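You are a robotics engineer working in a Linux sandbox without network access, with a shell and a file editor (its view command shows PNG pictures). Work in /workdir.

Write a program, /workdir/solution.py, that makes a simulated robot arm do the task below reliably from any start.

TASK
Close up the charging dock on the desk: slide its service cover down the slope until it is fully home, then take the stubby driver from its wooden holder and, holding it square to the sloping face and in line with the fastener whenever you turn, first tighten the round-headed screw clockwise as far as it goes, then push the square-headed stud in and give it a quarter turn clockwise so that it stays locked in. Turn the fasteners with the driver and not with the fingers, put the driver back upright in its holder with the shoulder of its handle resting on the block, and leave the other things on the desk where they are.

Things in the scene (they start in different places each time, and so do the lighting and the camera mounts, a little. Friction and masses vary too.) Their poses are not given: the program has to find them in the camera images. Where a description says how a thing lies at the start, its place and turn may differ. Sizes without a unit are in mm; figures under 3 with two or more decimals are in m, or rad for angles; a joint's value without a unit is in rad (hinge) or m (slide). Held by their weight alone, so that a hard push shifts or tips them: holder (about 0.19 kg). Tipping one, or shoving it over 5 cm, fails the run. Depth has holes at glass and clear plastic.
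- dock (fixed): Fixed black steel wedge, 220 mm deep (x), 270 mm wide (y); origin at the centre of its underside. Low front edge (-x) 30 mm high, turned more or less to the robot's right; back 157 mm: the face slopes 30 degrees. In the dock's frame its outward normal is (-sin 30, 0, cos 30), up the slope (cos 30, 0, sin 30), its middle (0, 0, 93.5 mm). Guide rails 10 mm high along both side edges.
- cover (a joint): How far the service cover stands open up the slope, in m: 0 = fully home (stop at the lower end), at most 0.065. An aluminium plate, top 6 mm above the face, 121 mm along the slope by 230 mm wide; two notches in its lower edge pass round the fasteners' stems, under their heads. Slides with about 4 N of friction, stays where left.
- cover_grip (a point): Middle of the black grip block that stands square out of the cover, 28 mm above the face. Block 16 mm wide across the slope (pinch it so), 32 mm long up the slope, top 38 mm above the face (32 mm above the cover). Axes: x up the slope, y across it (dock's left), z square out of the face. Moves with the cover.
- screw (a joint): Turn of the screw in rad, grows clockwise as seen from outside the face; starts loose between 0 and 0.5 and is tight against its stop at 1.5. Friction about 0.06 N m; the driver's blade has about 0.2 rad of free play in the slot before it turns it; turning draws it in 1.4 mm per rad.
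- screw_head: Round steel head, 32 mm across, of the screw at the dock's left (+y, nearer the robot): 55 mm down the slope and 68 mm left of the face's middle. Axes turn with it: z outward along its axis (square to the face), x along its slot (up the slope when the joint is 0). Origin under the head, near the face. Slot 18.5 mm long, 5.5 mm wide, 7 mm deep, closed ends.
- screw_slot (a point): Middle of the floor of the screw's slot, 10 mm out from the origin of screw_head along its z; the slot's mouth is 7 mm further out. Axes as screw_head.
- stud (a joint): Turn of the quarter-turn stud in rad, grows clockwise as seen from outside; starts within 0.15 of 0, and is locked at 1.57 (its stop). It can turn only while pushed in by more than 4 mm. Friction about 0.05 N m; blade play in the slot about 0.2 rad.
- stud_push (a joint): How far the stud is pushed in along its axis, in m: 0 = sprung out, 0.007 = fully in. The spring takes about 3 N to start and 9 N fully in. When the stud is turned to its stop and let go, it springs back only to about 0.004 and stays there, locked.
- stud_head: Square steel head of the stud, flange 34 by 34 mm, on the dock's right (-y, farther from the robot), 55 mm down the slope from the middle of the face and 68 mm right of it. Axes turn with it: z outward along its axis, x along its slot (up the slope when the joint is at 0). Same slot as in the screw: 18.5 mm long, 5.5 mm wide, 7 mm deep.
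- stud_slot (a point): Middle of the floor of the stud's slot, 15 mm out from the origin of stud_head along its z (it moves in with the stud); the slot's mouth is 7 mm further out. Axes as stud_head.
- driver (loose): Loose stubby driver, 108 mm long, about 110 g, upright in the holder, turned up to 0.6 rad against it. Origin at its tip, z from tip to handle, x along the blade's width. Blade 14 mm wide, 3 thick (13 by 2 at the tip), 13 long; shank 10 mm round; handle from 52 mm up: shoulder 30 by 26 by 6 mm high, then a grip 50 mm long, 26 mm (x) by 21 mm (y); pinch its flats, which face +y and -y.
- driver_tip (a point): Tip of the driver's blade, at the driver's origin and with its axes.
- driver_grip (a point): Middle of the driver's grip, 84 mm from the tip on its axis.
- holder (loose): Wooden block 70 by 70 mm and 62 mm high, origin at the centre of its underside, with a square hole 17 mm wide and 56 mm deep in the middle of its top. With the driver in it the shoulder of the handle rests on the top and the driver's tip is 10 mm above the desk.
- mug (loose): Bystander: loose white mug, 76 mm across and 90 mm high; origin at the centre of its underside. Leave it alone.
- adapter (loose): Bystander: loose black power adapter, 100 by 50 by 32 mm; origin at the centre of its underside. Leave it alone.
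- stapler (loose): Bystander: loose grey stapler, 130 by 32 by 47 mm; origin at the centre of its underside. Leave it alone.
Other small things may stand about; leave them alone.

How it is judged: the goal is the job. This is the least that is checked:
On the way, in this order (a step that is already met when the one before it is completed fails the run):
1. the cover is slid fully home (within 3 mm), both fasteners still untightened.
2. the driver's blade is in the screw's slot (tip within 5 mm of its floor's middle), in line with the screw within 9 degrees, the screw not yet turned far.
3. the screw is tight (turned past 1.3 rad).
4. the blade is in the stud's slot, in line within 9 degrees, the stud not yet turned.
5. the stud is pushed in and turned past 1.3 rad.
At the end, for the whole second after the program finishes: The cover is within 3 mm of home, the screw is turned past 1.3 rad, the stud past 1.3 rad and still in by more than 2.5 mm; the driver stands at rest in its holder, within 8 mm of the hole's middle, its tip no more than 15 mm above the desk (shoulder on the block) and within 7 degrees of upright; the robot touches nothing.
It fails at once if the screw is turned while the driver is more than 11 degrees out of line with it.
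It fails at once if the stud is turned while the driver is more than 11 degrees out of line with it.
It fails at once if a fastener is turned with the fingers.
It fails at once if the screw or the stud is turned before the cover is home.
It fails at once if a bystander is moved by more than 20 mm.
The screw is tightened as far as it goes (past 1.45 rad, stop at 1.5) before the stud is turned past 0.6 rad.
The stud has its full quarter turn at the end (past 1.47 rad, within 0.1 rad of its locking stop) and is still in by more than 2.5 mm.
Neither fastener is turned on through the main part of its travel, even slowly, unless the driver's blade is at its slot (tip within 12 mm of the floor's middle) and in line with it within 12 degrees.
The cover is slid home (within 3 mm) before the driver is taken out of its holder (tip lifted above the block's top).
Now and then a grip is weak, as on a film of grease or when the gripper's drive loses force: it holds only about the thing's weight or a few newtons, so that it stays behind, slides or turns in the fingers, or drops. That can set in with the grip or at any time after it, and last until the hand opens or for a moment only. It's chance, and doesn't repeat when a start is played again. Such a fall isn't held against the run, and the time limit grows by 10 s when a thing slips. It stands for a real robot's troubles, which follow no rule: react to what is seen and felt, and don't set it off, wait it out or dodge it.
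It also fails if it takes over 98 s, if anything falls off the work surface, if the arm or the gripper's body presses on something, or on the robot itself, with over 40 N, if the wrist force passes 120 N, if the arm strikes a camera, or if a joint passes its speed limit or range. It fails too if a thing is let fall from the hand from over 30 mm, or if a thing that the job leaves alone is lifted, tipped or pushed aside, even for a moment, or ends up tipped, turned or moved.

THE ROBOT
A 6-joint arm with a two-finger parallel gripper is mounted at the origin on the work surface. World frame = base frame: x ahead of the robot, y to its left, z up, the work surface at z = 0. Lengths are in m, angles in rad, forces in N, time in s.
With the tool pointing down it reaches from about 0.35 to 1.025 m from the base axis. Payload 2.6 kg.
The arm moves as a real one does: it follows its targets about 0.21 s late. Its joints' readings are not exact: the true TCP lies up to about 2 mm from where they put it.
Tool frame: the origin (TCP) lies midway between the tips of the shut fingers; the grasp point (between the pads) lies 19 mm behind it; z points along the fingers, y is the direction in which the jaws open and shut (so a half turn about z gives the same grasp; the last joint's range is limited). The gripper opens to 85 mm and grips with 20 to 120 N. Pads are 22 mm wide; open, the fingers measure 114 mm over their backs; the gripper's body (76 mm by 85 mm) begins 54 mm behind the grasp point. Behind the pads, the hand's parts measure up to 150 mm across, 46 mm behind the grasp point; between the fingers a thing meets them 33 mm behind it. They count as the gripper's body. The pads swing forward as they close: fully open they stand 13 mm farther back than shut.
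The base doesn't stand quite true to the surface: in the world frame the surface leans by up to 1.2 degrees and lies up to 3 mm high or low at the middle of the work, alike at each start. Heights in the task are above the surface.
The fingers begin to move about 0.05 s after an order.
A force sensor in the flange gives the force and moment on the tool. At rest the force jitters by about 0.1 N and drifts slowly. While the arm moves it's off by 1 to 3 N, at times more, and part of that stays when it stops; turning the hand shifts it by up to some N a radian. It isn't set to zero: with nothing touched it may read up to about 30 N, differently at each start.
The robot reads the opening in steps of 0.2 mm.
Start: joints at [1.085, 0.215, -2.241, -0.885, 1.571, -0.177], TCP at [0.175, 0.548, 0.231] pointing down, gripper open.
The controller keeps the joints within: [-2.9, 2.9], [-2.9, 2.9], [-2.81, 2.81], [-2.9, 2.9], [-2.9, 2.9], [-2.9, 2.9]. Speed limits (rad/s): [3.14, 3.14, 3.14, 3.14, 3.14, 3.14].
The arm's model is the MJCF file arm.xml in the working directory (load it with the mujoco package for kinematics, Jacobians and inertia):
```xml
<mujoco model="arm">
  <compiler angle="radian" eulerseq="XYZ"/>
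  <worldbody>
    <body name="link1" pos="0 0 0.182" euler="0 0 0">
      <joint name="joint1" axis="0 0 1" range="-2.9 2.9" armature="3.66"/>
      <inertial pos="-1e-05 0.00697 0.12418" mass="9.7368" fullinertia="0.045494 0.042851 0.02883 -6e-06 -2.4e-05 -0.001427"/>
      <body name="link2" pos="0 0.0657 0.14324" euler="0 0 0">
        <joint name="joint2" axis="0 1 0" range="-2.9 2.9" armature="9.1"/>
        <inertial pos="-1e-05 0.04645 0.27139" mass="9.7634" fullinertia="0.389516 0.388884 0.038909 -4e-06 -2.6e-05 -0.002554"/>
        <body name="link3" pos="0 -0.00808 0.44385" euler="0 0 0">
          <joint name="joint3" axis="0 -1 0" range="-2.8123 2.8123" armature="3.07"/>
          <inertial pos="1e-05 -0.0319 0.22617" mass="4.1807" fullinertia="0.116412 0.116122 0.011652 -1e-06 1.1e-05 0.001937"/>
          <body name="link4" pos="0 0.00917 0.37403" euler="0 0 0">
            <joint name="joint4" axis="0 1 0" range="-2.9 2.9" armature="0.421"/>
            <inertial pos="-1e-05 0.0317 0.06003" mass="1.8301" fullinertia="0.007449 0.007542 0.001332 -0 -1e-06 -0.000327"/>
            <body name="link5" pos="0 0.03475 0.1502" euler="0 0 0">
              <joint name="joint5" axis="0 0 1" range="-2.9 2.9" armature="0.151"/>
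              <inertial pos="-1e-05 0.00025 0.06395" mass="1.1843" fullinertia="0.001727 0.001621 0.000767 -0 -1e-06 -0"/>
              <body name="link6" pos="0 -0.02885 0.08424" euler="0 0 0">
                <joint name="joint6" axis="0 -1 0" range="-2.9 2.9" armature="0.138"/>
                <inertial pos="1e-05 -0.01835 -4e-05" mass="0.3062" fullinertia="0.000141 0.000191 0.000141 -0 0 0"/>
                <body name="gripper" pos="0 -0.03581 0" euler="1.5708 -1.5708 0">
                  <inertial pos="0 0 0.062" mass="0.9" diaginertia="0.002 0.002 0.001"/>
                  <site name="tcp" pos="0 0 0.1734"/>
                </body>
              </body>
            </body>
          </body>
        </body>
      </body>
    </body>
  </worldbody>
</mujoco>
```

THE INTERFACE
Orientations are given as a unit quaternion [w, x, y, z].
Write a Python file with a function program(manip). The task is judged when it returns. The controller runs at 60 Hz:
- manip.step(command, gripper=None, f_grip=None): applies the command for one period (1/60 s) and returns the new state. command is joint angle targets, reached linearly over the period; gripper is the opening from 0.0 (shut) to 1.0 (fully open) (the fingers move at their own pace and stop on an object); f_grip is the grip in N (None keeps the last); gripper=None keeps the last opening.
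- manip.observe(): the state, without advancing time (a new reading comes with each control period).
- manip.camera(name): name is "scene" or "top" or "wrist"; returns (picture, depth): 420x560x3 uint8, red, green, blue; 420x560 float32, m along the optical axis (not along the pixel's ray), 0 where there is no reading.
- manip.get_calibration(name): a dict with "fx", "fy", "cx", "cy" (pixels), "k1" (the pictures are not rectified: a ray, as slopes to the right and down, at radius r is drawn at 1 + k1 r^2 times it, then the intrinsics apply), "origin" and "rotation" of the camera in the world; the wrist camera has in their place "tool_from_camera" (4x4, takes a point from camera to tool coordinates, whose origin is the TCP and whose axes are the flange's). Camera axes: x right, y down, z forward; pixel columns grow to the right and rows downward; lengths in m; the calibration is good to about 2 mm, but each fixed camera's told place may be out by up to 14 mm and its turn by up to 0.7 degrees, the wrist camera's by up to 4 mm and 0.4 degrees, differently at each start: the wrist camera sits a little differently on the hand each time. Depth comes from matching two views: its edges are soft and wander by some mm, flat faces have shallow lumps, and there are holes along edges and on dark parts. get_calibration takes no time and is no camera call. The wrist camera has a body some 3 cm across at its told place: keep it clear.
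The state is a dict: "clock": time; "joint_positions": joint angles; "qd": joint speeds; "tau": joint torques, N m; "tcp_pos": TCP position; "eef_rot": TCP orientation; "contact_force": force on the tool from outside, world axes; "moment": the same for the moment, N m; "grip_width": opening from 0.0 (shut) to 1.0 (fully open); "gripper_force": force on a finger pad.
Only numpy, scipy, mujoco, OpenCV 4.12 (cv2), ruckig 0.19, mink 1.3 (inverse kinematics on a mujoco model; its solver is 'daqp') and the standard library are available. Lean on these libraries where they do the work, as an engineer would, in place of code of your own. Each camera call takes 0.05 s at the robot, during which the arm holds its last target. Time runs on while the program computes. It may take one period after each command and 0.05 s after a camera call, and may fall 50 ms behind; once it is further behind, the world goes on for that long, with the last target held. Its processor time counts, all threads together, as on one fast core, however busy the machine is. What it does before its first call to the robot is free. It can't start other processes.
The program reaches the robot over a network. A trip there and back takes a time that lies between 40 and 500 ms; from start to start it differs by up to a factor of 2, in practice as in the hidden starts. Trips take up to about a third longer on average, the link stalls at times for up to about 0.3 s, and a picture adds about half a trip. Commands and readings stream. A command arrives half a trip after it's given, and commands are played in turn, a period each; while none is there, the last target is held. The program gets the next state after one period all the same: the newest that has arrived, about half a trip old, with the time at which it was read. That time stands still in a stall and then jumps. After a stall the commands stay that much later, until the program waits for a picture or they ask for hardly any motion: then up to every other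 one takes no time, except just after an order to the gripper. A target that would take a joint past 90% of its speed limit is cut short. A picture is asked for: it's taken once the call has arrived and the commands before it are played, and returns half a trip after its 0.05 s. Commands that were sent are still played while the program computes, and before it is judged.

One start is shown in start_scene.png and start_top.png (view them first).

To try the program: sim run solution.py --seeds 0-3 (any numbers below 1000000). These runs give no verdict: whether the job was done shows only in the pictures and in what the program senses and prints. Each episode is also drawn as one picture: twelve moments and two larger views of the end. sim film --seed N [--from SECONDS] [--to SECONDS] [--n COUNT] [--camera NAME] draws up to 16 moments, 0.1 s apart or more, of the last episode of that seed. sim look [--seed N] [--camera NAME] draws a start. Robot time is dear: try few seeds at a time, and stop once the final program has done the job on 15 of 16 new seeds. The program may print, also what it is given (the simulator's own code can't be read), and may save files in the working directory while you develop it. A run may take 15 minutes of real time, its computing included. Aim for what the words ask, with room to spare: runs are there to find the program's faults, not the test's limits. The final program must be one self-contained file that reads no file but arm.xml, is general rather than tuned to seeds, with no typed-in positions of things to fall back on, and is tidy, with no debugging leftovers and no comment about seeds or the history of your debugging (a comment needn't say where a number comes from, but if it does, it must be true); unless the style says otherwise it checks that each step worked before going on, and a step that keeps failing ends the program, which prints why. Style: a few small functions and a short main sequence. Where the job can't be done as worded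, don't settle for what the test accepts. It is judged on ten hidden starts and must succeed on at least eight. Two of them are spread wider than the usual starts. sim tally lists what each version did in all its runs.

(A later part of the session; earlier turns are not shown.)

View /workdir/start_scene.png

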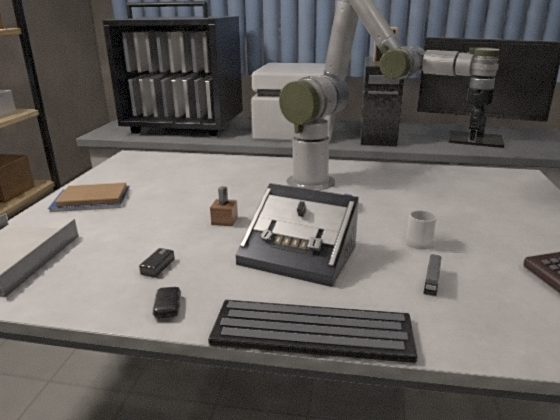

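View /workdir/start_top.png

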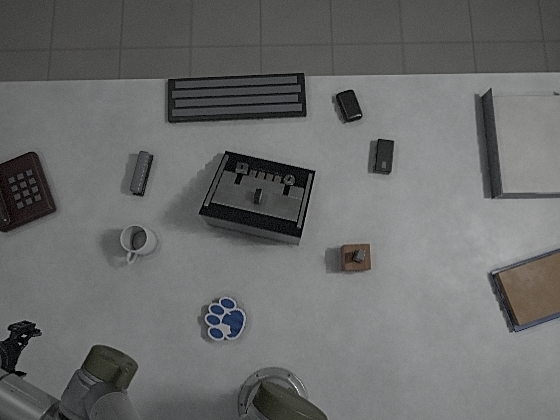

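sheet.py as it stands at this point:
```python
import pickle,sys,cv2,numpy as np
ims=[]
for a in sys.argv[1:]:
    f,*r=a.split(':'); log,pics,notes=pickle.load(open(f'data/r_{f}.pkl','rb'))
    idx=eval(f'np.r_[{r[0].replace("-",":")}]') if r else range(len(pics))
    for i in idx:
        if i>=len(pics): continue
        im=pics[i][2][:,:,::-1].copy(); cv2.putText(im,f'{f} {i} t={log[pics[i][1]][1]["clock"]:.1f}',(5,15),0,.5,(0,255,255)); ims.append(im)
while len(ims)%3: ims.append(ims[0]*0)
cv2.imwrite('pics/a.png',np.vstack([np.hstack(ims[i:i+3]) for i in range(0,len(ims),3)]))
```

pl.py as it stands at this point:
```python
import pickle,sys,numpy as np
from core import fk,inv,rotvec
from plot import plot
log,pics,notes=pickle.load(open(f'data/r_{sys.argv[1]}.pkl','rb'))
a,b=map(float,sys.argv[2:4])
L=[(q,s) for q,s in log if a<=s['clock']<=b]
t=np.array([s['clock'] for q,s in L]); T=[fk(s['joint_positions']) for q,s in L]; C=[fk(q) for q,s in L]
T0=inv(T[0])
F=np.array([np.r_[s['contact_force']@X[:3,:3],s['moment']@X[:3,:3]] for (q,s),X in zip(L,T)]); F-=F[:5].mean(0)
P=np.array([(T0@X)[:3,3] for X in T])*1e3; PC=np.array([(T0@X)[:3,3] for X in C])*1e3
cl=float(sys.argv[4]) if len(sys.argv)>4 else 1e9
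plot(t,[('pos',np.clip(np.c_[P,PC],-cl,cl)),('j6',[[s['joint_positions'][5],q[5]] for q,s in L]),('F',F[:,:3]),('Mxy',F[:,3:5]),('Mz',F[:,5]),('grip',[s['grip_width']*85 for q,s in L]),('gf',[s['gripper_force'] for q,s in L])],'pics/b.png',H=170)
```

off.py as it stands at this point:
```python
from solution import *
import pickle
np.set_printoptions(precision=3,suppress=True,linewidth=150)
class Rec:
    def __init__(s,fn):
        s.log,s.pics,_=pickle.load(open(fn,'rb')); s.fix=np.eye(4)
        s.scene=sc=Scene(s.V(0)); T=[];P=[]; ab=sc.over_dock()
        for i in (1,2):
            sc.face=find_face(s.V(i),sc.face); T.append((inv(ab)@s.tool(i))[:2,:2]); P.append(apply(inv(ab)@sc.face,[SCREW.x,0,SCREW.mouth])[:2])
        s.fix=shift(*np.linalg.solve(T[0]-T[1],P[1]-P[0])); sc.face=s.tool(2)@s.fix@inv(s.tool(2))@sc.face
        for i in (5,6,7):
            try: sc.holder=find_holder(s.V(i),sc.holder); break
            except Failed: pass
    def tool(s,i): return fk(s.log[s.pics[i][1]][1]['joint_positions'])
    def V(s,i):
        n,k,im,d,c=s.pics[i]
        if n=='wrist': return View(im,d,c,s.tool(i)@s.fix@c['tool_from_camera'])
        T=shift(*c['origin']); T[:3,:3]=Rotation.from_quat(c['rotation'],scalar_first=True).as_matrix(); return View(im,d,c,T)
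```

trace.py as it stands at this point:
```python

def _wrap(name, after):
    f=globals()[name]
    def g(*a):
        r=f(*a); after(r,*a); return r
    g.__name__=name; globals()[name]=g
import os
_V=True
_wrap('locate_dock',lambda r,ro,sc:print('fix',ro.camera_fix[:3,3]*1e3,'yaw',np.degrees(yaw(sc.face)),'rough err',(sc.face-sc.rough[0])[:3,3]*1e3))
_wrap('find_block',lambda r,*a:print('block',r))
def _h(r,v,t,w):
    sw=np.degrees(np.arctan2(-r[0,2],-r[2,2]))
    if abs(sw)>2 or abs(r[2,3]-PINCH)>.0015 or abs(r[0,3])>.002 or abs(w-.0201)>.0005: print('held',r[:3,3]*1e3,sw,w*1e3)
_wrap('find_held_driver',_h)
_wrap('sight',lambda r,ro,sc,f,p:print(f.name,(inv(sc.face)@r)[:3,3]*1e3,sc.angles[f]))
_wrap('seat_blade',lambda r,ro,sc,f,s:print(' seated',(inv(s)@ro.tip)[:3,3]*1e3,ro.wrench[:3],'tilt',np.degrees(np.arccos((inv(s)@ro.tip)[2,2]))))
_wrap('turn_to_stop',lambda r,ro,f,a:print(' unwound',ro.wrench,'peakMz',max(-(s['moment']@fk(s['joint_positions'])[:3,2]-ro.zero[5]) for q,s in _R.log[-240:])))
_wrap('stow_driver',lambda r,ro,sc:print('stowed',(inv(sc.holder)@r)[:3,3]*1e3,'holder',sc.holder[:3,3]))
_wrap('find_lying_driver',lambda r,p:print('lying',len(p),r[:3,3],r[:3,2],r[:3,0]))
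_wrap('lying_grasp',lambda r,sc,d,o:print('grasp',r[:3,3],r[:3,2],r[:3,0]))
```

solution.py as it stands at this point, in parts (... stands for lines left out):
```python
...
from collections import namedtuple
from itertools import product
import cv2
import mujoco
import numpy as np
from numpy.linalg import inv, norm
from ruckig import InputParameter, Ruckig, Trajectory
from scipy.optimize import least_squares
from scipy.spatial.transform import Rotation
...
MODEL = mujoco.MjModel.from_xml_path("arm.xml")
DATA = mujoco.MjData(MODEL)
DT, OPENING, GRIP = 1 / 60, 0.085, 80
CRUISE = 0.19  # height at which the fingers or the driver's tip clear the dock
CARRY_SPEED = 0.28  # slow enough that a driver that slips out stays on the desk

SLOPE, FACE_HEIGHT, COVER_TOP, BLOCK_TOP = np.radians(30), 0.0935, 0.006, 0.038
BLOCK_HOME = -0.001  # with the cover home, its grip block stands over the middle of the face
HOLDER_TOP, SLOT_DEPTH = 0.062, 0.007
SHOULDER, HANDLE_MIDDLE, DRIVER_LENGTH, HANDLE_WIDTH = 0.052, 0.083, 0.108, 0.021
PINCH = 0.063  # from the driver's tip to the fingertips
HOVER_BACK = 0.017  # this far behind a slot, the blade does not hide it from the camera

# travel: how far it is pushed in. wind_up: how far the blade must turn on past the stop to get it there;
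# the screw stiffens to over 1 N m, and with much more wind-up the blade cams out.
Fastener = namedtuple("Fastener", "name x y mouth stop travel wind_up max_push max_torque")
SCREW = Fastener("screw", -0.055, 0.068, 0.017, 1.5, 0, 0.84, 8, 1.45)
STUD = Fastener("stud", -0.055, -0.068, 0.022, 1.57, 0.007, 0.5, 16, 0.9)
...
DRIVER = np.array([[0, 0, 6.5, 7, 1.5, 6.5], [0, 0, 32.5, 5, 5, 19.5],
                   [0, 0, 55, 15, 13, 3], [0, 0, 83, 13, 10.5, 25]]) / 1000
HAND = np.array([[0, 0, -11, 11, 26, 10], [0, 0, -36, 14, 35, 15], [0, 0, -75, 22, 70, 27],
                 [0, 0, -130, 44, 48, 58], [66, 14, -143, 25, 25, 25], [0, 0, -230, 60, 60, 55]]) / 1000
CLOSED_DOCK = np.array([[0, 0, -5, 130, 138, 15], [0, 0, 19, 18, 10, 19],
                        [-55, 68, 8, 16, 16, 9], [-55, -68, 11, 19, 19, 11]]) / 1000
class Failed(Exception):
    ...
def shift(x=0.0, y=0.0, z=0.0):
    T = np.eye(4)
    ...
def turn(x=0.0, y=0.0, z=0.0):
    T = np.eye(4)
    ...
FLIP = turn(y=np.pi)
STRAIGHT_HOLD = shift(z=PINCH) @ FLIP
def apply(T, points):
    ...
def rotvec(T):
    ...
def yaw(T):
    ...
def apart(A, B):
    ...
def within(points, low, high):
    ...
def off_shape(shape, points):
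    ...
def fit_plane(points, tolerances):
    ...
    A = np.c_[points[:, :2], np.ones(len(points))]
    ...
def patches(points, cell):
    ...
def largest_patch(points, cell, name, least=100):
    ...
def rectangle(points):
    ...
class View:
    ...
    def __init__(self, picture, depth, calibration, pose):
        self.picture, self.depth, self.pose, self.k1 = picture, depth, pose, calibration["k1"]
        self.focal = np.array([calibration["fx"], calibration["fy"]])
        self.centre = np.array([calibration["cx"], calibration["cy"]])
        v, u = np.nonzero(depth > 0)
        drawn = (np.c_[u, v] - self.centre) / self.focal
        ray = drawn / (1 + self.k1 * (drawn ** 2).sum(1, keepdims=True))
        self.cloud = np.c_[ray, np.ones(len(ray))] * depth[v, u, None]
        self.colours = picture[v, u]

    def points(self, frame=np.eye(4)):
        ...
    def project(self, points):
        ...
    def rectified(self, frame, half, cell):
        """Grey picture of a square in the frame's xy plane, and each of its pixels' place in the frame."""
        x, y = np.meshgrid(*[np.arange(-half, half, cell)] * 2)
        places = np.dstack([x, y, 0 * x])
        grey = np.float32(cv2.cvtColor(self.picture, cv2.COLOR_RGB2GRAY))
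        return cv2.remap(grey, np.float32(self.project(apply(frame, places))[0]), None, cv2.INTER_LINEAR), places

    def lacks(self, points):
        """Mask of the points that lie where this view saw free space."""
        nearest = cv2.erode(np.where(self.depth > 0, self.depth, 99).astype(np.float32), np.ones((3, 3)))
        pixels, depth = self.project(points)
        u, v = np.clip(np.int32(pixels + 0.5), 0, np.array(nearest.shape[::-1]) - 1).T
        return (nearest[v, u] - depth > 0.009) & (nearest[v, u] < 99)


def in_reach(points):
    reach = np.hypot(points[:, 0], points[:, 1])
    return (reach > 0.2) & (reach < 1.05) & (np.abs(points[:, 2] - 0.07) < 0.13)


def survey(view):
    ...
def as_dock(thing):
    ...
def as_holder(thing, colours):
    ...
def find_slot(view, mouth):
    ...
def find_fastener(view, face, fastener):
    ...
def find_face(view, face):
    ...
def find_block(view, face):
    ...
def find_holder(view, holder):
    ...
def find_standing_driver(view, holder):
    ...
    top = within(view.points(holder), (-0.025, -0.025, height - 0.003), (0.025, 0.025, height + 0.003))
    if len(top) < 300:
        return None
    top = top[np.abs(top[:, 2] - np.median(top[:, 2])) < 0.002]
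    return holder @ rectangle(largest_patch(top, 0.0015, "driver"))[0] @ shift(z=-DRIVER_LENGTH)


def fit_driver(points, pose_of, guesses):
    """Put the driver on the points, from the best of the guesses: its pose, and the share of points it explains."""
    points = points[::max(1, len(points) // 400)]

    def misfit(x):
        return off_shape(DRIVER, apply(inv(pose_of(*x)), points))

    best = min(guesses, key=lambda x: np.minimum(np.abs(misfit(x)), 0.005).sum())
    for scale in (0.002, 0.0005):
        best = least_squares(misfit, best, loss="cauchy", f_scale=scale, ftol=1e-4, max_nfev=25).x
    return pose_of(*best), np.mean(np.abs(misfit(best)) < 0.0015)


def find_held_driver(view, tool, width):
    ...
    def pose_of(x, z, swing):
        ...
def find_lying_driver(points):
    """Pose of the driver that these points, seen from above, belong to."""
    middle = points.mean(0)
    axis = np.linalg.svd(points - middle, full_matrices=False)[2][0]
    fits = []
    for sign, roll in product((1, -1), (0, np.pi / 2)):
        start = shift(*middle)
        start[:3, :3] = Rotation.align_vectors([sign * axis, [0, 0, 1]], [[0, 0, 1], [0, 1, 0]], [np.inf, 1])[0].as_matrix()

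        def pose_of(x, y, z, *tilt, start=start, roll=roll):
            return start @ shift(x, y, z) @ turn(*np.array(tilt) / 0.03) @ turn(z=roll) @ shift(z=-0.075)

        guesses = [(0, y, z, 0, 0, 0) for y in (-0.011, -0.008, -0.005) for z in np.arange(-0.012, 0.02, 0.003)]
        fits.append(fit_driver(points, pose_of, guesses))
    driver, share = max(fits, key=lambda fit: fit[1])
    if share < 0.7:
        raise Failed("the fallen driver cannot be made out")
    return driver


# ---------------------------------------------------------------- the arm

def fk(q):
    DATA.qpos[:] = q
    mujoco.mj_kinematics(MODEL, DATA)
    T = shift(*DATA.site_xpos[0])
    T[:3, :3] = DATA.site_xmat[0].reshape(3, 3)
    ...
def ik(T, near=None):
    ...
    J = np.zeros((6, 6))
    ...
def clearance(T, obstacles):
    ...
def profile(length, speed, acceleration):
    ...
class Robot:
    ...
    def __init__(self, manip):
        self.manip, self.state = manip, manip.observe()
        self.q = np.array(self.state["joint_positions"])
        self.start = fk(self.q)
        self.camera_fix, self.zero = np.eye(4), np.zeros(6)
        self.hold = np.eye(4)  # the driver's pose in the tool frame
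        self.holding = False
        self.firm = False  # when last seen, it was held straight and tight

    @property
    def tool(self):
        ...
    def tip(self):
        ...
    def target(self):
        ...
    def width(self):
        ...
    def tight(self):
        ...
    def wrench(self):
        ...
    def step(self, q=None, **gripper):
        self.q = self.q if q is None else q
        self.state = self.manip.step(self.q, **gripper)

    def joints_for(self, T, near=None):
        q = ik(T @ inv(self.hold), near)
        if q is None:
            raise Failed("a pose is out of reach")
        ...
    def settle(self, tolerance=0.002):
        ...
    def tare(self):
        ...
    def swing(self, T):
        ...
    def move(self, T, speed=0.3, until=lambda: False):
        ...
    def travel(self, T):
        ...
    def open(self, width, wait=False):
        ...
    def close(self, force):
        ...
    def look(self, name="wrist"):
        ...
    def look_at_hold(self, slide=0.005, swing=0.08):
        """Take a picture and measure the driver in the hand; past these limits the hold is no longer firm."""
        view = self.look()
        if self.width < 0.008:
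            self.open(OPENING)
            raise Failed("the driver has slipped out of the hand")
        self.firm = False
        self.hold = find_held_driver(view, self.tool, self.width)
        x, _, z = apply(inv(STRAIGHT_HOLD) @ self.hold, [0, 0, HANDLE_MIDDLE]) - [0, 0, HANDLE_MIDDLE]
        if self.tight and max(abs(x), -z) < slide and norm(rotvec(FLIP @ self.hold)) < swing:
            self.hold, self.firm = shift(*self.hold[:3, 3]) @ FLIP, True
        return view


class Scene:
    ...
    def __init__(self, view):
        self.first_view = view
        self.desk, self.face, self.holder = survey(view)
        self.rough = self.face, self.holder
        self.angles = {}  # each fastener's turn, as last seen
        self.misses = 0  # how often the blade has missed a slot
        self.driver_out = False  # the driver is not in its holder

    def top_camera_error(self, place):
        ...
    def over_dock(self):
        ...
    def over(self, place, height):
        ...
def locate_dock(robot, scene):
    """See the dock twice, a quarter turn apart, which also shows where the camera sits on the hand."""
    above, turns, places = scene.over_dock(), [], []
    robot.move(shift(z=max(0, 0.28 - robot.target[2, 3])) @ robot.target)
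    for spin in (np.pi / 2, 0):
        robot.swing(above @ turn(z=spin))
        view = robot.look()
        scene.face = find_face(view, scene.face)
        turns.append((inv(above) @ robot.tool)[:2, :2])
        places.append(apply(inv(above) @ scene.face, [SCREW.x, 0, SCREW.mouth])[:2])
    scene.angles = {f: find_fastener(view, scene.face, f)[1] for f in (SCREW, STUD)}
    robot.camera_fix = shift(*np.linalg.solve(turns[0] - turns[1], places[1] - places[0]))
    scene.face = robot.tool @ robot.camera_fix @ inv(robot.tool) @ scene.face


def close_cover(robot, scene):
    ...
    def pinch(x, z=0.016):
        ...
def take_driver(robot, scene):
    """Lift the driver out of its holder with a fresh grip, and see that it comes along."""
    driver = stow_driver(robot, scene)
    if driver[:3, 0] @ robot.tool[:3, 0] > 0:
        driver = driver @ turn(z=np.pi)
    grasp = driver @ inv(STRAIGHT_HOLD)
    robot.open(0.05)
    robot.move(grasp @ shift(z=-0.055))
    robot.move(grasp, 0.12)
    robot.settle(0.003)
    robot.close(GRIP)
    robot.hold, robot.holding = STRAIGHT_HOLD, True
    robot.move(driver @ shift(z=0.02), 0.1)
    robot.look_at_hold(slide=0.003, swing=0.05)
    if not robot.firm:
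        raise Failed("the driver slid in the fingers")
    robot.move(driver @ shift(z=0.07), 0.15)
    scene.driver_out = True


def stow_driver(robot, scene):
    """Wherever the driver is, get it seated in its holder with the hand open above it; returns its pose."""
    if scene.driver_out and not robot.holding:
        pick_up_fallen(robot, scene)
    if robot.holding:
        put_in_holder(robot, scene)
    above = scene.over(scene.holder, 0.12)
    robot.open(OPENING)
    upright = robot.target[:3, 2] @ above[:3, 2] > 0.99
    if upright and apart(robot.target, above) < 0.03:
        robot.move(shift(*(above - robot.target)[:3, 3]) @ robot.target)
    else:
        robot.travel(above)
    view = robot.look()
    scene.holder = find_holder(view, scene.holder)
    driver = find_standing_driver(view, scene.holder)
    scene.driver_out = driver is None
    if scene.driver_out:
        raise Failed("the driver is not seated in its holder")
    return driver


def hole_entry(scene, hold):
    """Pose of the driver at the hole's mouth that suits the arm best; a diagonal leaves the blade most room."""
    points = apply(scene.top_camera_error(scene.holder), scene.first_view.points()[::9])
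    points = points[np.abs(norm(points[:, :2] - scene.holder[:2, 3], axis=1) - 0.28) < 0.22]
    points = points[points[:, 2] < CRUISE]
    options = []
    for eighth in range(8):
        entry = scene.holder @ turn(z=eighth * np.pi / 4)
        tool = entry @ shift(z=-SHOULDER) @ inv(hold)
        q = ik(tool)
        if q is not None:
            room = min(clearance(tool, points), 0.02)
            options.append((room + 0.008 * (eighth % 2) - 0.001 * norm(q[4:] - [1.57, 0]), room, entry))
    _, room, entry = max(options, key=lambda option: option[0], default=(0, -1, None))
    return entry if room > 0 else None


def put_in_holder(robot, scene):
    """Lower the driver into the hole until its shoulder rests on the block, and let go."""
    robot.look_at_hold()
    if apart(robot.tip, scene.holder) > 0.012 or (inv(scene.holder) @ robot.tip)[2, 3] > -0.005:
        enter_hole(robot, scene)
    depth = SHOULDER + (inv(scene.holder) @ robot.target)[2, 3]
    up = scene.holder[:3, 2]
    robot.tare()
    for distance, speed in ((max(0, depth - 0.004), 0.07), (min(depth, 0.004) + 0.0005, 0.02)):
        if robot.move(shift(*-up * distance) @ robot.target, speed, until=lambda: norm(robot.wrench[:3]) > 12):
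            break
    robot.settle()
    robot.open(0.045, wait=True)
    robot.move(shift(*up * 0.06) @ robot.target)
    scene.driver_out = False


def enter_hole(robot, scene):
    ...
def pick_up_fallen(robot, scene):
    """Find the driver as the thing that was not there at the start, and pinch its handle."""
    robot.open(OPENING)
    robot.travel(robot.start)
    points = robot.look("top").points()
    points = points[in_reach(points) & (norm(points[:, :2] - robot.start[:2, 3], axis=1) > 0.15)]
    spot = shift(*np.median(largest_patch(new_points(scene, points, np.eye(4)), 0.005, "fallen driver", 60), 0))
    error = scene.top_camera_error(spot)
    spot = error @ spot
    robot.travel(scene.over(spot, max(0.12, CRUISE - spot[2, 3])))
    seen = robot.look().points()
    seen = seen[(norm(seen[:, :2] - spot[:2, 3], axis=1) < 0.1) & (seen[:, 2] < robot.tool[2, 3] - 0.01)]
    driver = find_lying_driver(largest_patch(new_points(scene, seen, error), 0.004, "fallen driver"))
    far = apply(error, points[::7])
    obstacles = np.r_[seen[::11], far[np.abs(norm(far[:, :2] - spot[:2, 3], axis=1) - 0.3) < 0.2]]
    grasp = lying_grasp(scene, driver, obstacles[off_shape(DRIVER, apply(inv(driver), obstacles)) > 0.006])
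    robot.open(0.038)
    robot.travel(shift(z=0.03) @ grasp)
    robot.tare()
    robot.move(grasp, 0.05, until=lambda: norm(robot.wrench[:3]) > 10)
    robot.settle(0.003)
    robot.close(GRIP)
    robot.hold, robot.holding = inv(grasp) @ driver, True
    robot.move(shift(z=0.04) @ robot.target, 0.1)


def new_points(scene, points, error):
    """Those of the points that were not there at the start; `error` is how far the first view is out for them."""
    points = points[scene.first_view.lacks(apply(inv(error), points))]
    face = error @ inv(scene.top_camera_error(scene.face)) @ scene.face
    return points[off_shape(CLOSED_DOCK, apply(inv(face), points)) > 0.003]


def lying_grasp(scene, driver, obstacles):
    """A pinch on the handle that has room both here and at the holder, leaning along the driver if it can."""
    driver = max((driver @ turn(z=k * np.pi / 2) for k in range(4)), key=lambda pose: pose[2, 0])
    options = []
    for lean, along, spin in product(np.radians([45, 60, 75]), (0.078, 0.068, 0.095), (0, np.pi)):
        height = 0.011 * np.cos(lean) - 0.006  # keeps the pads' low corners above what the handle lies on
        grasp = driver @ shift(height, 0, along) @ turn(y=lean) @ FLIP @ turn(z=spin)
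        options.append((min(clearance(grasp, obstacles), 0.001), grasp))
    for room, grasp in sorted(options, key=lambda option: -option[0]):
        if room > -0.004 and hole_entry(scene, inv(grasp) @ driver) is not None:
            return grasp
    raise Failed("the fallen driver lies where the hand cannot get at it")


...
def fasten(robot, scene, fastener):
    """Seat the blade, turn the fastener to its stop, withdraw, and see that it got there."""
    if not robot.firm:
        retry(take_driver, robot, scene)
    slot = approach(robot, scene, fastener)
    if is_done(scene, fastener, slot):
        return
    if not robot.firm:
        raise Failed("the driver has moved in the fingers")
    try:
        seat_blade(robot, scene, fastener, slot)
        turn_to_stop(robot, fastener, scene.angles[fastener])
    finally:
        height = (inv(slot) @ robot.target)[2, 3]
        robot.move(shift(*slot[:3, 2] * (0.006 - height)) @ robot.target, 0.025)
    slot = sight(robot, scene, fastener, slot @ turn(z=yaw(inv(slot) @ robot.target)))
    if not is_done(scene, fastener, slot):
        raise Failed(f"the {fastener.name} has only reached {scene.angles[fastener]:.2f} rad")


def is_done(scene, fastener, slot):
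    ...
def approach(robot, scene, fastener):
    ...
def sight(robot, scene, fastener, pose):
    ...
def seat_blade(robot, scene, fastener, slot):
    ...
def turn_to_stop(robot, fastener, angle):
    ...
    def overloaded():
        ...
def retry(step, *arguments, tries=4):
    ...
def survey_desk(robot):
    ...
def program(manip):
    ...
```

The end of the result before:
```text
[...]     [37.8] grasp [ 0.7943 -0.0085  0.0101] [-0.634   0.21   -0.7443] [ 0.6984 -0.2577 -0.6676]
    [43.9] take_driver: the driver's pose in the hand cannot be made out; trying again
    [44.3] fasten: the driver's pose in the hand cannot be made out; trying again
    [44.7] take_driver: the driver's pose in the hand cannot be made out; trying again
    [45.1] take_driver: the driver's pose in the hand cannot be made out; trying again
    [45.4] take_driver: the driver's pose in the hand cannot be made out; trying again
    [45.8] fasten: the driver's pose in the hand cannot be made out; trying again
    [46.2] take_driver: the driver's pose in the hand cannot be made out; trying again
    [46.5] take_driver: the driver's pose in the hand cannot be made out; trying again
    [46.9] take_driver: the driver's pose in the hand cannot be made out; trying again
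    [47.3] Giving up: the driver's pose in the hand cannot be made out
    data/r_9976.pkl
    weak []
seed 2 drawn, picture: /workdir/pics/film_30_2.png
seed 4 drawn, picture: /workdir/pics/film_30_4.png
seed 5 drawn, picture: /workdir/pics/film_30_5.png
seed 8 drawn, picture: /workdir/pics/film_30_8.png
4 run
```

```bash
cd /workdir; for f in 8241 6650 7779 9976; do cp data/r_$f.pkl keep/b_$f.pkl; done; python sheet.py 8241:12-14 6650:9-14,15 9976:9,13,14 7779:10; python pl.py 6650 38 47 200
```

View /workdir/pics/a.png

View /workdir/pics/b.png

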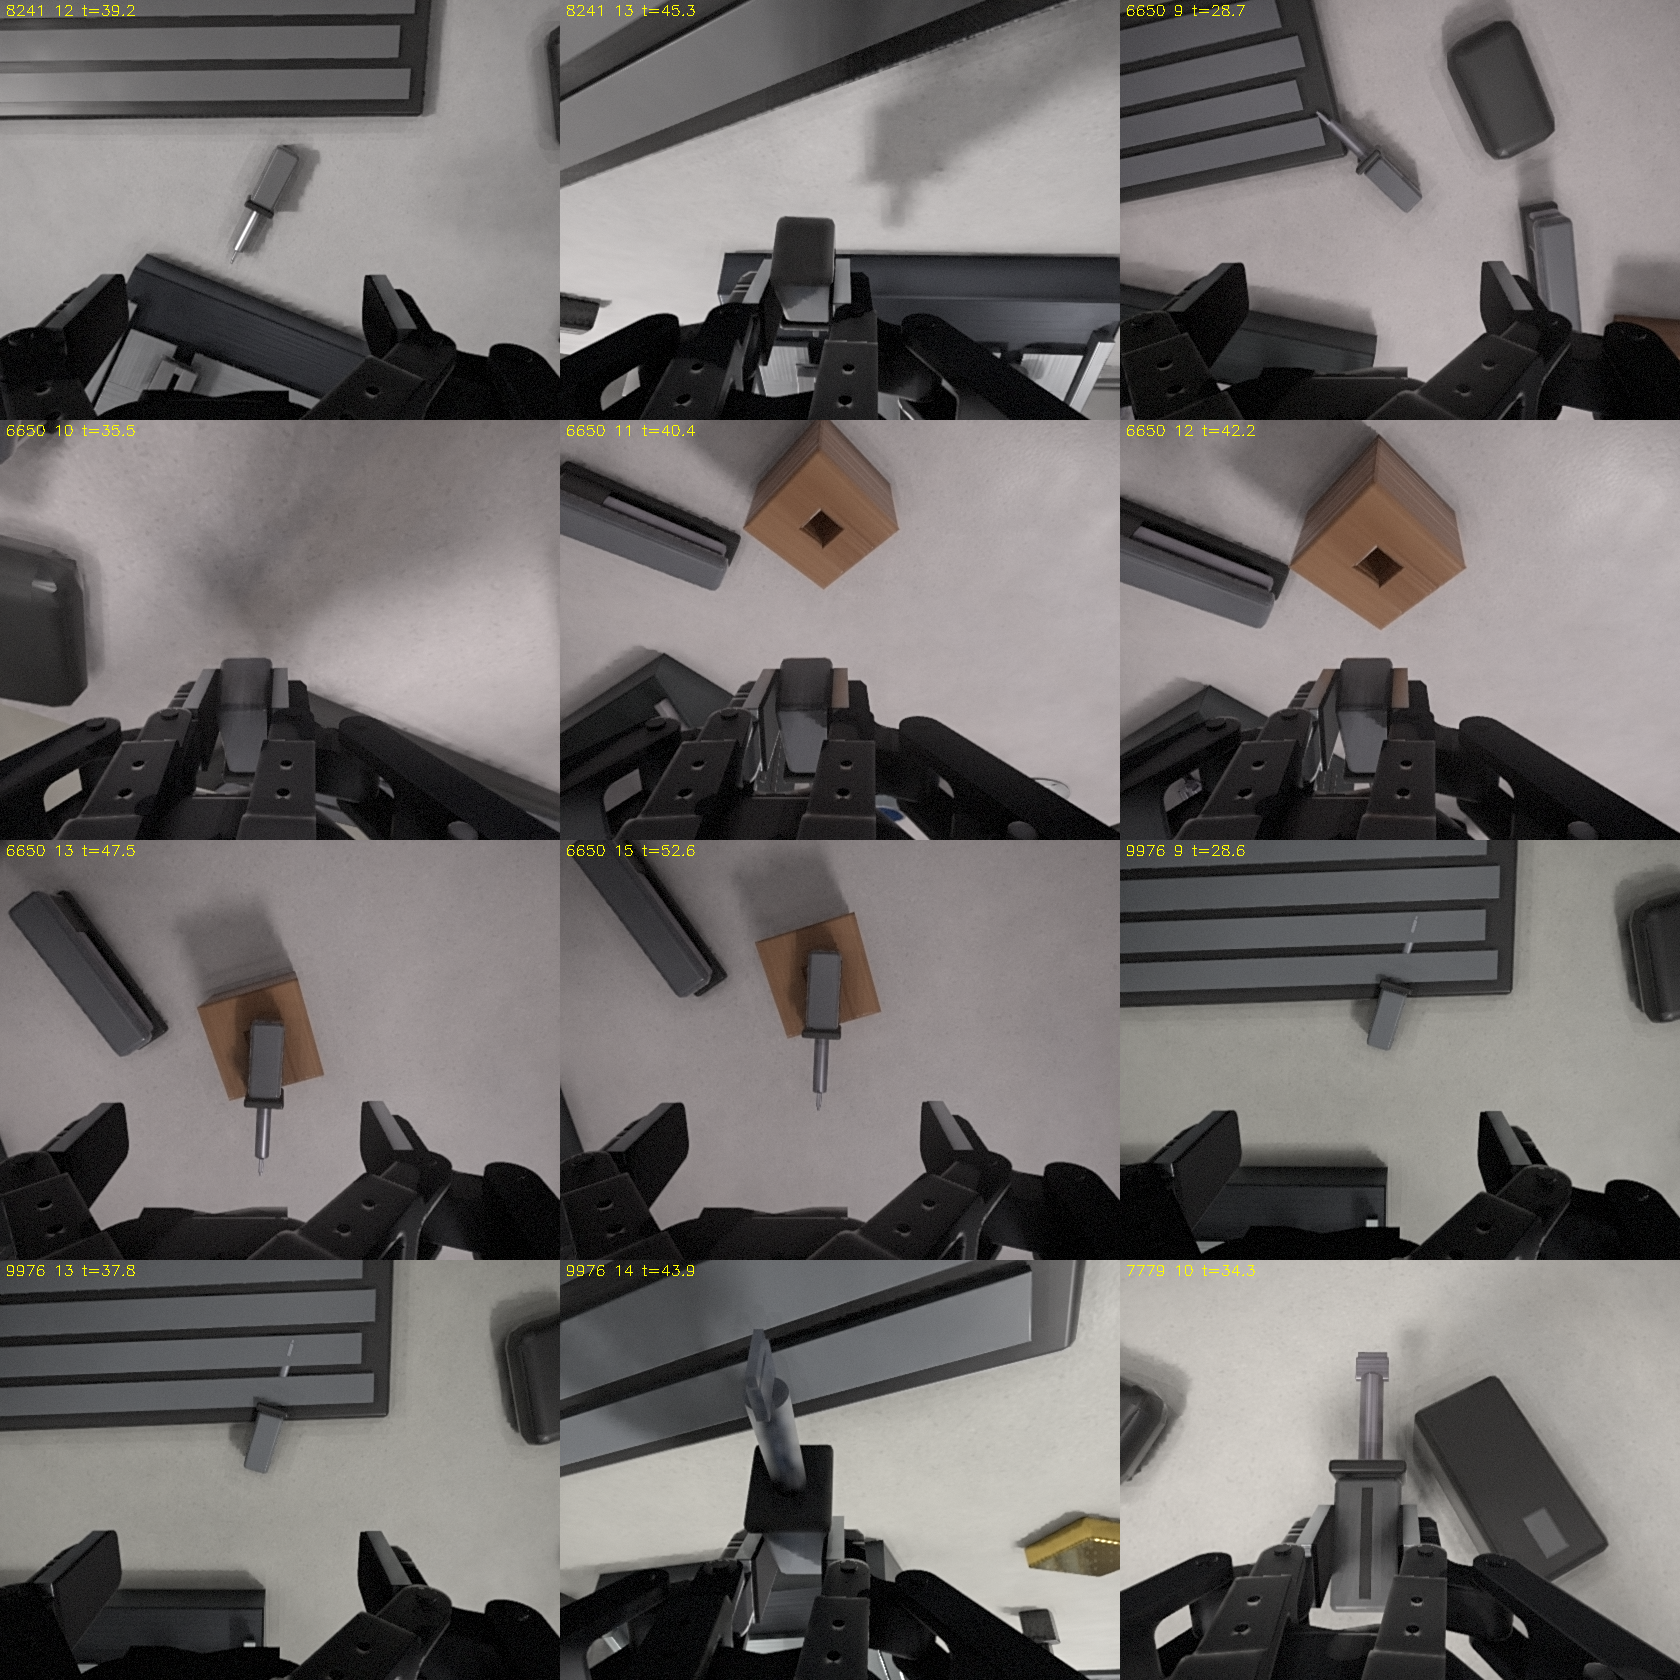

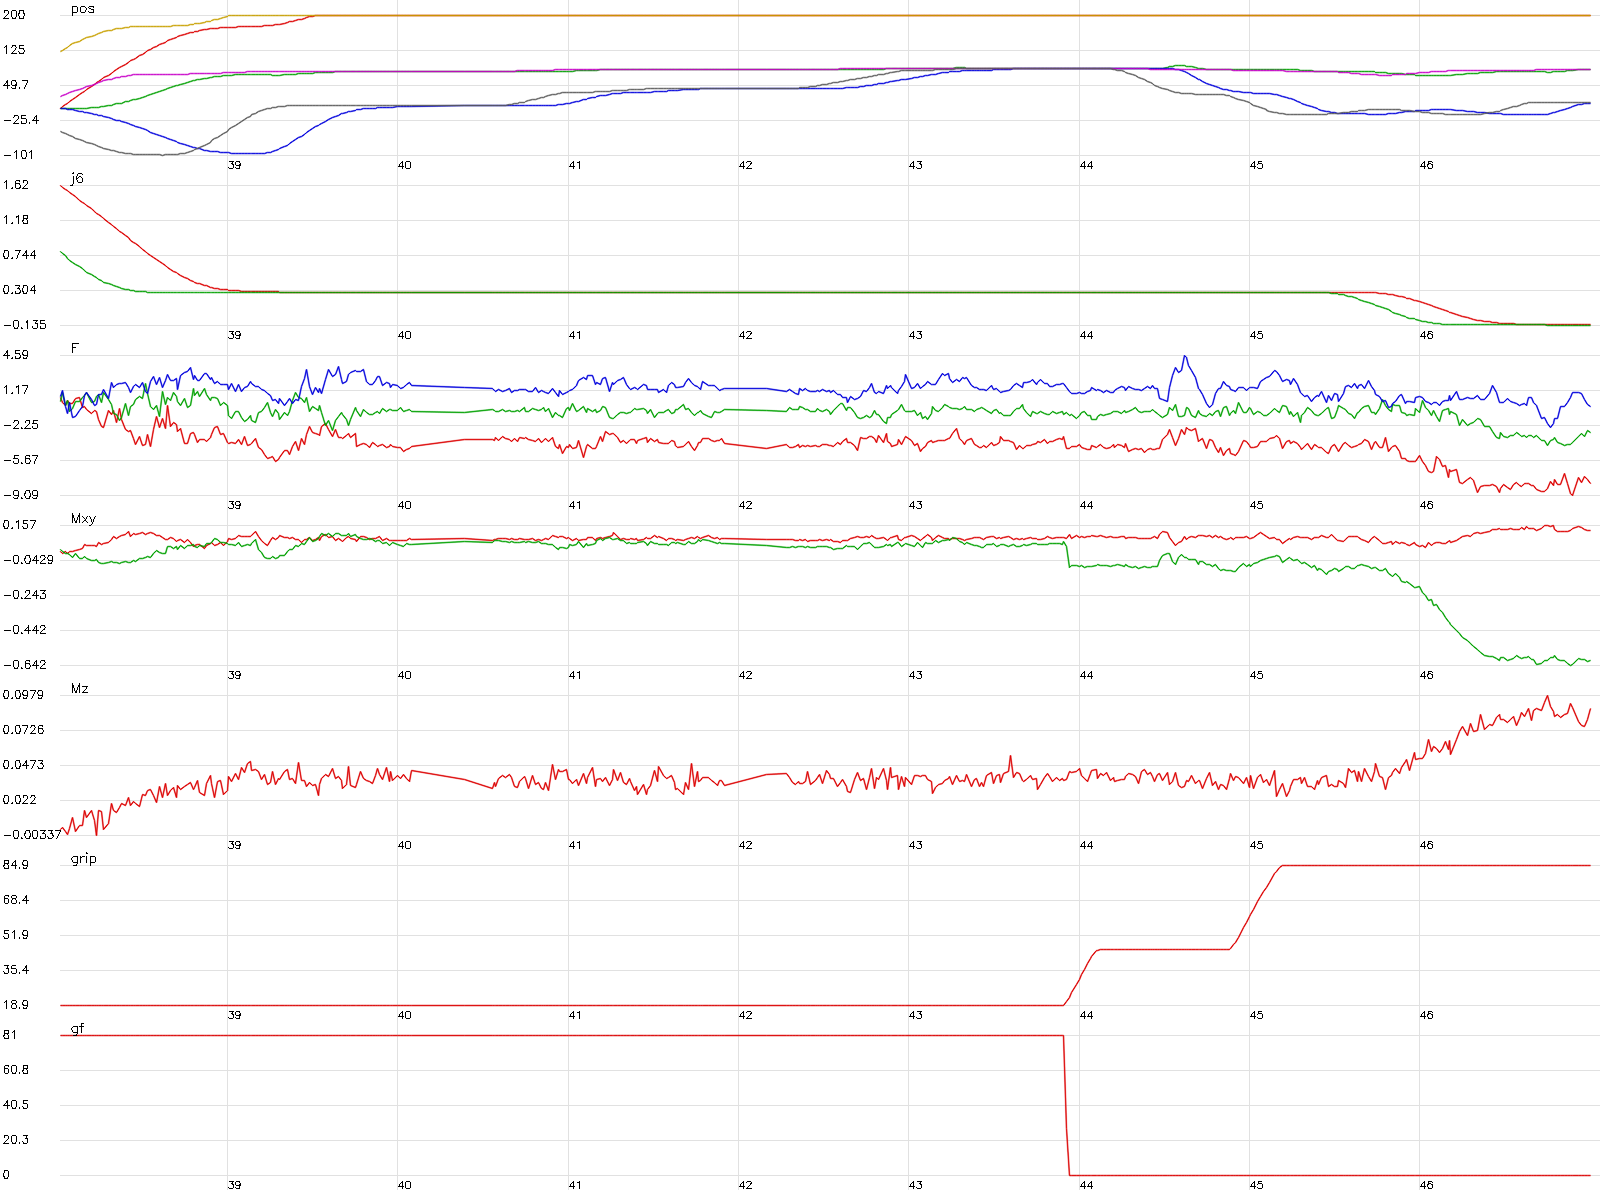

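```bash
cd /workdir; python - <<'E'
s=open('solution.py').read()
def rep(a,b):
    global s
    assert s.count(a)==1,(a,s.count(a))
    s=s.replace(a,b)
def between(a,b,new):
    global s
    i=s.index(a);j=s.index(b,i); s=s[:i]+new+s[j:]
between("    def lacks(","def in_reach",'''    def lacks(self, points, margin):
        """Mask of the points that lie where this view saw free space."""
        pixels, depth = self.project(points)
        u, v = np.clip(np.int32(pixels + 0.5), 0, np.array(self.nearest.shape[::-1]) - 1).T
        return self.nearest[v, u] - depth > margin


''')
rep("""        self.picture, self.depth, self.pose, self.k1 = picture, depth, pose, calibration["k1"]
""","""        self.picture, self.pose, self.k1 = picture, pose, calibration["k1"]
        self.nearest = cv2.erode(np.where(depth > 0, depth, np.inf), np.ones((3, 3)))
        self.nearest[self.nearest > 100] = 0
""")
between("def fit_driver","# ---------------------------------------------------------------- the arm",'''def fit_driver(view, points, pose_of, guesses):
    """Put the driver on the points, from the best of the guesses, and score the fit.

    The score is the share of the points explained, less the share of its axis where the view saw free space.
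    """
    points = points[::max(1, len(points) // 300)]

    def misfit(x):
        return off_shape(DRIVER, apply(inv(pose_of(*x)), points))

    best = min(guesses, key=lambda x: np.minimum(np.abs(misfit(x)), 0.005).sum())
    for scale in (0.002, 0.0005):
        best = least_squares(misfit, best, loss="cauchy", f_scale=scale, ftol=1e-3, max_nfev=20).x
    axis = apply(pose_of(*best), np.linspace([0, 0, 0.015], [0, 0, DRIVER_LENGTH - 0.005], 20))
    return np.mean(np.abs(misfit(best)) < 0.0015) - np.mean(view.lacks(axis, 0.005)), pose_of(*best)


def find_held_driver(view, tool, width, last):
    """Pose of the driver in the tool frame. Between flat pads it can only slide, or swing about y."""
    roll = turn(z=np.pi / 2 if width > HANDLE_WIDTH + 0.001 else 0)

    def pose_of(x, z, arc):
        return tool @ shift(x, 0, z) @ turn(y=arc / LEVER) @ shift(z=HANDLE_MIDDLE) @ FLIP @ roll

    points = within(view.points(tool), (-0.07, -0.006, -0.05), (0.07, 0.006, 0.022))
    if len(points) < 300:
        raise Failed("the driver cannot be seen in the hand")
    points = apply(tool, points)
    x, _, z = apply(last, [0, 0, HANDLE_MIDDLE])
    swing = np.arctan2(-last[0, 2], -last[2, 2])
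    score, driver = fit_driver(view, points, pose_of, [(x, z, swing * LEVER)])
    for change in (0, 0.4, -0.4, 0.8, -0.8, 1.2, -1.2, 1.6, -1.6, np.pi):
        if score < 0.85:
            guesses = product(np.linspace(-0.016, 0.016, 5), np.linspace(-0.026, 0.022, 9), [(swing + change) * LEVER])
            other, pose = fit_driver(view, points, pose_of, guesses)
            if other > score + 0.05:
                score, driver = other, pose
    if score < 0.5:
        raise Failed("the driver's pose in the hand cannot be made out")
    return inv(tool) @ driver


def find_lying_driver(view, points):
    """Pose of the driver that these points, seen from above, belong to."""
    middle = points.mean(0)
    axis = np.linalg.svd(points - middle, full_matrices=False)[2][0]
    fits = []
    for sign, roll in product((1, -1), (0, np.pi / 2)):
        lying = Rotation.align_vectors([sign * axis, [0, 0, 1]], [[0, 0, 1], [0, 1, 0]], [np.inf, 1])[0]

        def pose_of(x, y, z, *arcs, start=shift(*middle) @ turn(*lying.as_rotvec()), roll=roll):
            return start @ shift(x, y, z) @ turn(*np.array(arcs) / LEVER) @ turn(z=roll) @ shift(z=-0.075)

        guesses = [(0, y, z, 0, 0, 0) for y in (-0.011, -0.008, -0.005) for z in np.arange(-0.012, 0.02, 0.003)]
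        fits.append(fit_driver(view, points, pose_of, guesses))
    score, driver = max(fits, key=lambda fit: fit[0])
    if score < 0.6:
        raise Failed("the fallen driver cannot be made out")
    return driver


''')
rep("HOVER_BACK = 0.017","LEVER = 0.03  # the fits count angles as arcs of this radius\nHOVER_BACK = 0.017")
rep("""        self.holding = False
""","""        self.holding = self.dropped = False
""")
rep("""        self.state = self.manip.step(self.q, **gripper)
""","""        self.state = self.manip.step(self.q, **gripper)
        if self.holding and self.width < 0.008:
            self.dropped = True
            self.open(OPENING)
            raise Failed("the driver has slipped out of the hand")
""")
rep("""        if self.width < 0.008:
            self.open(OPENING)
            raise Failed("the driver has slipped out of the hand")
        self.firm = False
        self.hold = find_held_driver(view, self.tool, self.width)
""","""        self.firm = False
        self.hold = find_held_driver(view, self.tool, self.width, self.hold)
""")
rep("        self.driver_out = False  # the driver is not in its holder\n","")
rep("""    robot.move(driver @ shift(z=0.07), 0.15)
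    scene.driver_out = True
""","""    robot.move(driver @ shift(z=0.07), 0.15)
""")
rep("""    robot.move(shift(*up * 0.06) @ robot.target)
    scene.driver_out = False
""","""    robot.move(shift(*up * 0.06) @ robot.target)
""")
between("def stow_driver","def hole_entry",'''def stow_driver(robot, scene):
    """Wherever the driver is, get it seated in its holder with the hand open above it; returns its pose."""
    if robot.holding:
        put_in_holder(robot, scene)
    dropped_elsewhere = robot.dropped and apart(robot.tool, scene.holder) > 0.08
    driver = None if dropped_elsewhere else inspect_holder(robot, scene)
    if driver is None:
        pick_up_fallen(robot, scene)
        put_in_holder(robot, scene)
        driver = inspect_holder(robot, scene)
    if driver is None:
        raise Failed("the driver is not seated in its holder")
    return driver


def inspect_holder(robot, scene):
    """Look down at the holder with the hand open; returns the driver's pose if it is seated there."""
    above = scene.over(scene.holder, 0.12)
    robot.open(OPENING)
    if apart(robot.target, above) < 0.03 and robot.target[:3, 2] @ above[:3, 2] > 0.99:
        robot.move(shift(*(above - robot.target)[:3, 3]) @ robot.target)
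    else:
        robot.travel(above)
    view = robot.look()
    scene.holder = find_holder(view, scene.holder)
    driver = find_standing_driver(view, scene.holder)
    robot.dropped = driver is None
    return driver


''')
rep("""    robot.hold, robot.holding = inv(grasp) @ driver, True
""","""    robot.hold, robot.holding, robot.dropped = inv(robot.tool) @ driver, True, False
""")
rep("""    seen = robot.look().points()
""","""    view = robot.look()
    seen = view.points()
""")
rep("find_lying_driver(largest_patch","find_lying_driver(view, largest_patch")
between("def new_points","def lying_grasp",'''def new_points(scene, points, error):
    """Those of the points that were not there at the start; `error` is how far the first view is out for them."""
    def seen_in(frame):
        return apply(inv(error @ inv(scene.top_camera_error(frame)) @ frame), points)

    on_holder = (np.abs(seen_in(scene.holder) - (0, 0, 0.04)) < (0.035, 0.035, 0.032)).all(1)
    on_dock = off_shape(CLOSED_DOCK, seen_in(scene.face)) < 0.003
    return points[(scene.first_view.lacks(apply(inv(error), points), 0.009) | on_holder) & ~on_dock]


''')
rep("(0.006 - height))","max(0, 0.006 - height))")
open('solution.py','w').write(s)
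s=open('trace.py').read()
s=s.replace("def _h(r,v,t,w)","def _h(r,v,t,w,l)").replace("lambda r,p:print('lying'","lambda r,v,p:print('lying'")
open('trace.py','w').write(s)
E
cat > t.py <<'E'
from off import *
import time,solution
f0=solution.fit_driver
def fd(*a):
    r=f0(*a); print(f'{r[0]:.2f}',end=' '); return r
solution.fit_driver=fd
for f,i,hs in (('b_8241',11,[13]),('b_6650',8,[10,11]),('b_6650',14,[]),('b_7779',8,[10,11]),('b_9976',8,[]),('b_9976',12,[14]),('r_5842',9,[11,12]),('r_8241',11,[])):
    r=Rec(f'keep/{f}.pkl'); scene=r.scene
    try:
        points=r.V(i).points(); points=points[in_reach(points)]
        n=new_points(scene,points,np.eye(4)); print(f,np.sort(np.bincount(patches(n,.005)))[::-1][:5])
        spot = shift(*np.median(largest_patch(n, 0.005, "fallen driver", 60), 0))
        error = scene.top_camera_error(spot); spot = error @ spot
        view=r.V(i+1); seen = view.points()
        seen = seen[(norm(seen[:, :2] - spot[:2, 3], axis=1) < 0.1) & (seen[:, 2] < r.tool(i+1)[2, 3] - 0.01)]
        t=time.time()
        driver = find_lying_driver(view,largest_patch(new_points(scene, seen, error), 0.004, "fallen driver")); print(driver[:3,3],driver[:3,2],time.time()-t)
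        far = apply(error, points[::7])
        obstacles = np.r_[seen[::11], far[np.abs(norm(far[:, :2] - spot[:2, 3], axis=1) - 0.3) < 0.2]]
        ob=obstacles[off_shape(DRIVER, apply(inv(driver), obstacles)) > 0.006]
        if hs:
            k=r.pics[hs[0]][1]
            while r.log[k][1]['gripper_force']>40: k-=1
            last=inv(fk(r.log[k][1]['joint_positions']))@driver; print(' expected',last[:3,3]*1e3,np.degrees(np.arctan2(-last[0,2],-last[2,2])))
        for h in hs:
          for L in (last,STRAIGHT_HOLD):
            t=time.time(); H=find_held_driver(r.V(h),r.tool(h),r.log[r.pics[h][1]][1]['grip_width']*.085,L); print(' held',H[:3,3]*1e3,np.degrees(np.arctan2(-H[0,2],-H[2,2])),time.time()-t)
        g=lying_grasp(scene,driver,ob); print(' room',clearance(g,ob),g[:3,2])
    except Failed as e: print(e)
r=Rec('data/r_0151.pkl')
for h in (6,7,8,9,10,11):
    t=time.time(); H=find_held_driver(r.V(h),r.tool(h),.02,STRAIGHT_HOLD); print(' held',H[:3,3]*1e3,np.degrees(np.arctan2(-H[0,2],-H[2,2])),time.time()-t)
r=Rec('data/r_9450.pkl')
for h in (6,):
    t=time.time(); H=find_held_driver(r.V(h),r.tool(h),.02,STRAIGHT_HOLD); print(' held',H[:3,3]*1e3,np.degrees(np.arctan2(-H[0,2],-H[2,2])),time.time()-t)
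E
python t.py
```

```text
b_8241 [124  19  11  10   6]
0.34 0.34 0.79 0.89 [0.698 0.042 0.011] [ 0.881 -0.471 -0.033] 0.2588648796081543
 expected [-53.257  -2.335  56.687] -44.863616327562646
0.71 0.71 0.71 0.71 0.05 -0.16 0.05 0.15 -0.15 0.02 0.33  held [-54.894   0.     57.972] -45.03678332676495 0.48326945304870605
-0.27 0.05 0.05 0.71 -0.15 0.71 -0.21 0.71 -0.21 0.71 0.33  held [-54.895   0.     57.972] -45.03699672483359 0.5015437602996826
 room 0.007184457461875666 [-0.649  0.333 -0.683]
b_6650 [156  36  32  21  17]
0.75 0.88 0.40 0.44 [ 0.862 -0.095  0.009] [-0.793 -0.609 -0.018] 0.2600843906402588
 expected [-83.106   2.862  47.335] -60.262570198580505
0.80 0.80 0.80 0.03 0.80 -0.04 0.40 0.32 -0.29 0.22 0.40  held [-85.484   0.     46.876] -60.47841213227288 0.4138617515563965
-0.28 0.40 0.40 0.80 -0.65 0.80 -0.18 0.80 -0.18 0.03 0.22  held [-85.485   0.     46.874] -60.48007620550801 0.46639323234558105
0.97  held [-85.645   0.     46.858] -60.48116821990213 0.06997156143188477
0.26 0.14 0.14 0.97  held [-85.646   0.     46.857] -60.481883166663856 0.1981964111328125
 room 0.0035626744342447114 [ 0.577  0.43  -0.695]
b_6650 [274  39  33  32  13]
0.26 0.15 0.68 0.75 [ 0.512 -0.305  0.077] [ 0.808 -0.588 -0.023] 0.2349715232849121
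 room 0.007904099785956338 [-0.591  0.417 -0.691]
b_7779 [153  44   7   7   7]
0.86 0.89 0.28 0.42 [ 0.728 -0.358  0.018] [-0.606  0.791 -0.084] 0.20330572128295898
 expected [67.238  2.091 38.836] 61.57854046635297
0.94  held [65.97   0.    38.985] 59.78104777504284 0.0849609375
0.09 0.09 0.16 0.32 0.16 0.32 0.60 -0.10 0.60 -0.08 0.60  held [57.598  0.    18.967] 69.47095294980016 0.6894476413726807
0.97  held [66.738  0.    38.751] 60.06014321849993 0.06678462028503418
0.20 0.20 0.18 0.35 0.19 0.35 0.55 -0.10 0.97  held [66.738 -0.    38.751] 60.060142168841224 0.5328152179718018
the fallen driver lies where the hand cannot get at it
b_9976 [104  18  17   8   6]
0.76 0.91 0.46 0.50 [ 0.884 -0.035  0.013] [-0.96   0.276 -0.05 ] 0.3180720806121826
the fallen driver lies where the hand cannot get at it
b_9976 [101  37  27  12   9]
0.61 0.89 0.49 0.49 [ 0.883 -0.04   0.014] [-0.943  0.329 -0.056] 0.3239428997039795
 expected [ 68.167  -0.061 -65.27 ] 135.06808541535707
0.68 0.68 0.68 -0.17 -0.01 0.02 -0.13 0.02 -0.01 0.20 0.09  held [ 69.329   0.    -62.318] 133.0011753838334 0.518845796585083
0.09 0.26 0.28 0.42 0.28 0.09 0.02 0.09 0.03 0.09 0.03 the driver's pose in the hand cannot be made out
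r_5842 [194  19  10   9   9]
0.31 0.40 0.90 0.85 [ 0.656 -0.001  0.014] [ 0.955 -0.291 -0.051] 0.20131134986877441
 expected [-54.705   0.131  56.015] -45.1650980288481
0.95  held [-52.941  -0.     55.332] -45.9511938366212 0.12258148193359375
0.39 0.95  held [-52.944   0.     55.328] -45.95472511514086 0.15571880340576172
0.97  held [-52.792  -0.     55.496] -45.5998324461784 0.07020378112792969
0.39 0.97  held [-52.795  -0.     55.49 ] -45.604873939779225 0.16599392890930176
 room 0.0041891930010936355 [-0.713  0.206 -0.67 ]
r_8241 [114  28  28  19  19]
0.45 0.65 0.89 0.84 [0.751 0.117 0.008] [ 0.676 -0.736 -0.035] 0.31735849380493164
 room -0.002464714692559756 [-0.224  0.192 -0.956]
0.97  held [ 0.129  0.    63.407] 0.4242497301400844 0.06671619415283203
0.97  held [-0.12  -0.    63.409] 0.14744363924177417 0.0641624927520752
0.98  held [12.686  0.    62.732] 2.3399542246686926 0.07977795600891113
0.97  held [12.863  0.    62.809] 2.4443300408875017 0.07903194427490234
0.98  held [12.474 -0.    62.799] 2.3425572973177773 0.07885932922363281
0.98  held [12.774  0.    62.817] 2.496965307728965 0.0757746696472168
0.97  held [-1.13  -0.    82.159] 0.40703141175618757 0.10484886169433594
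```

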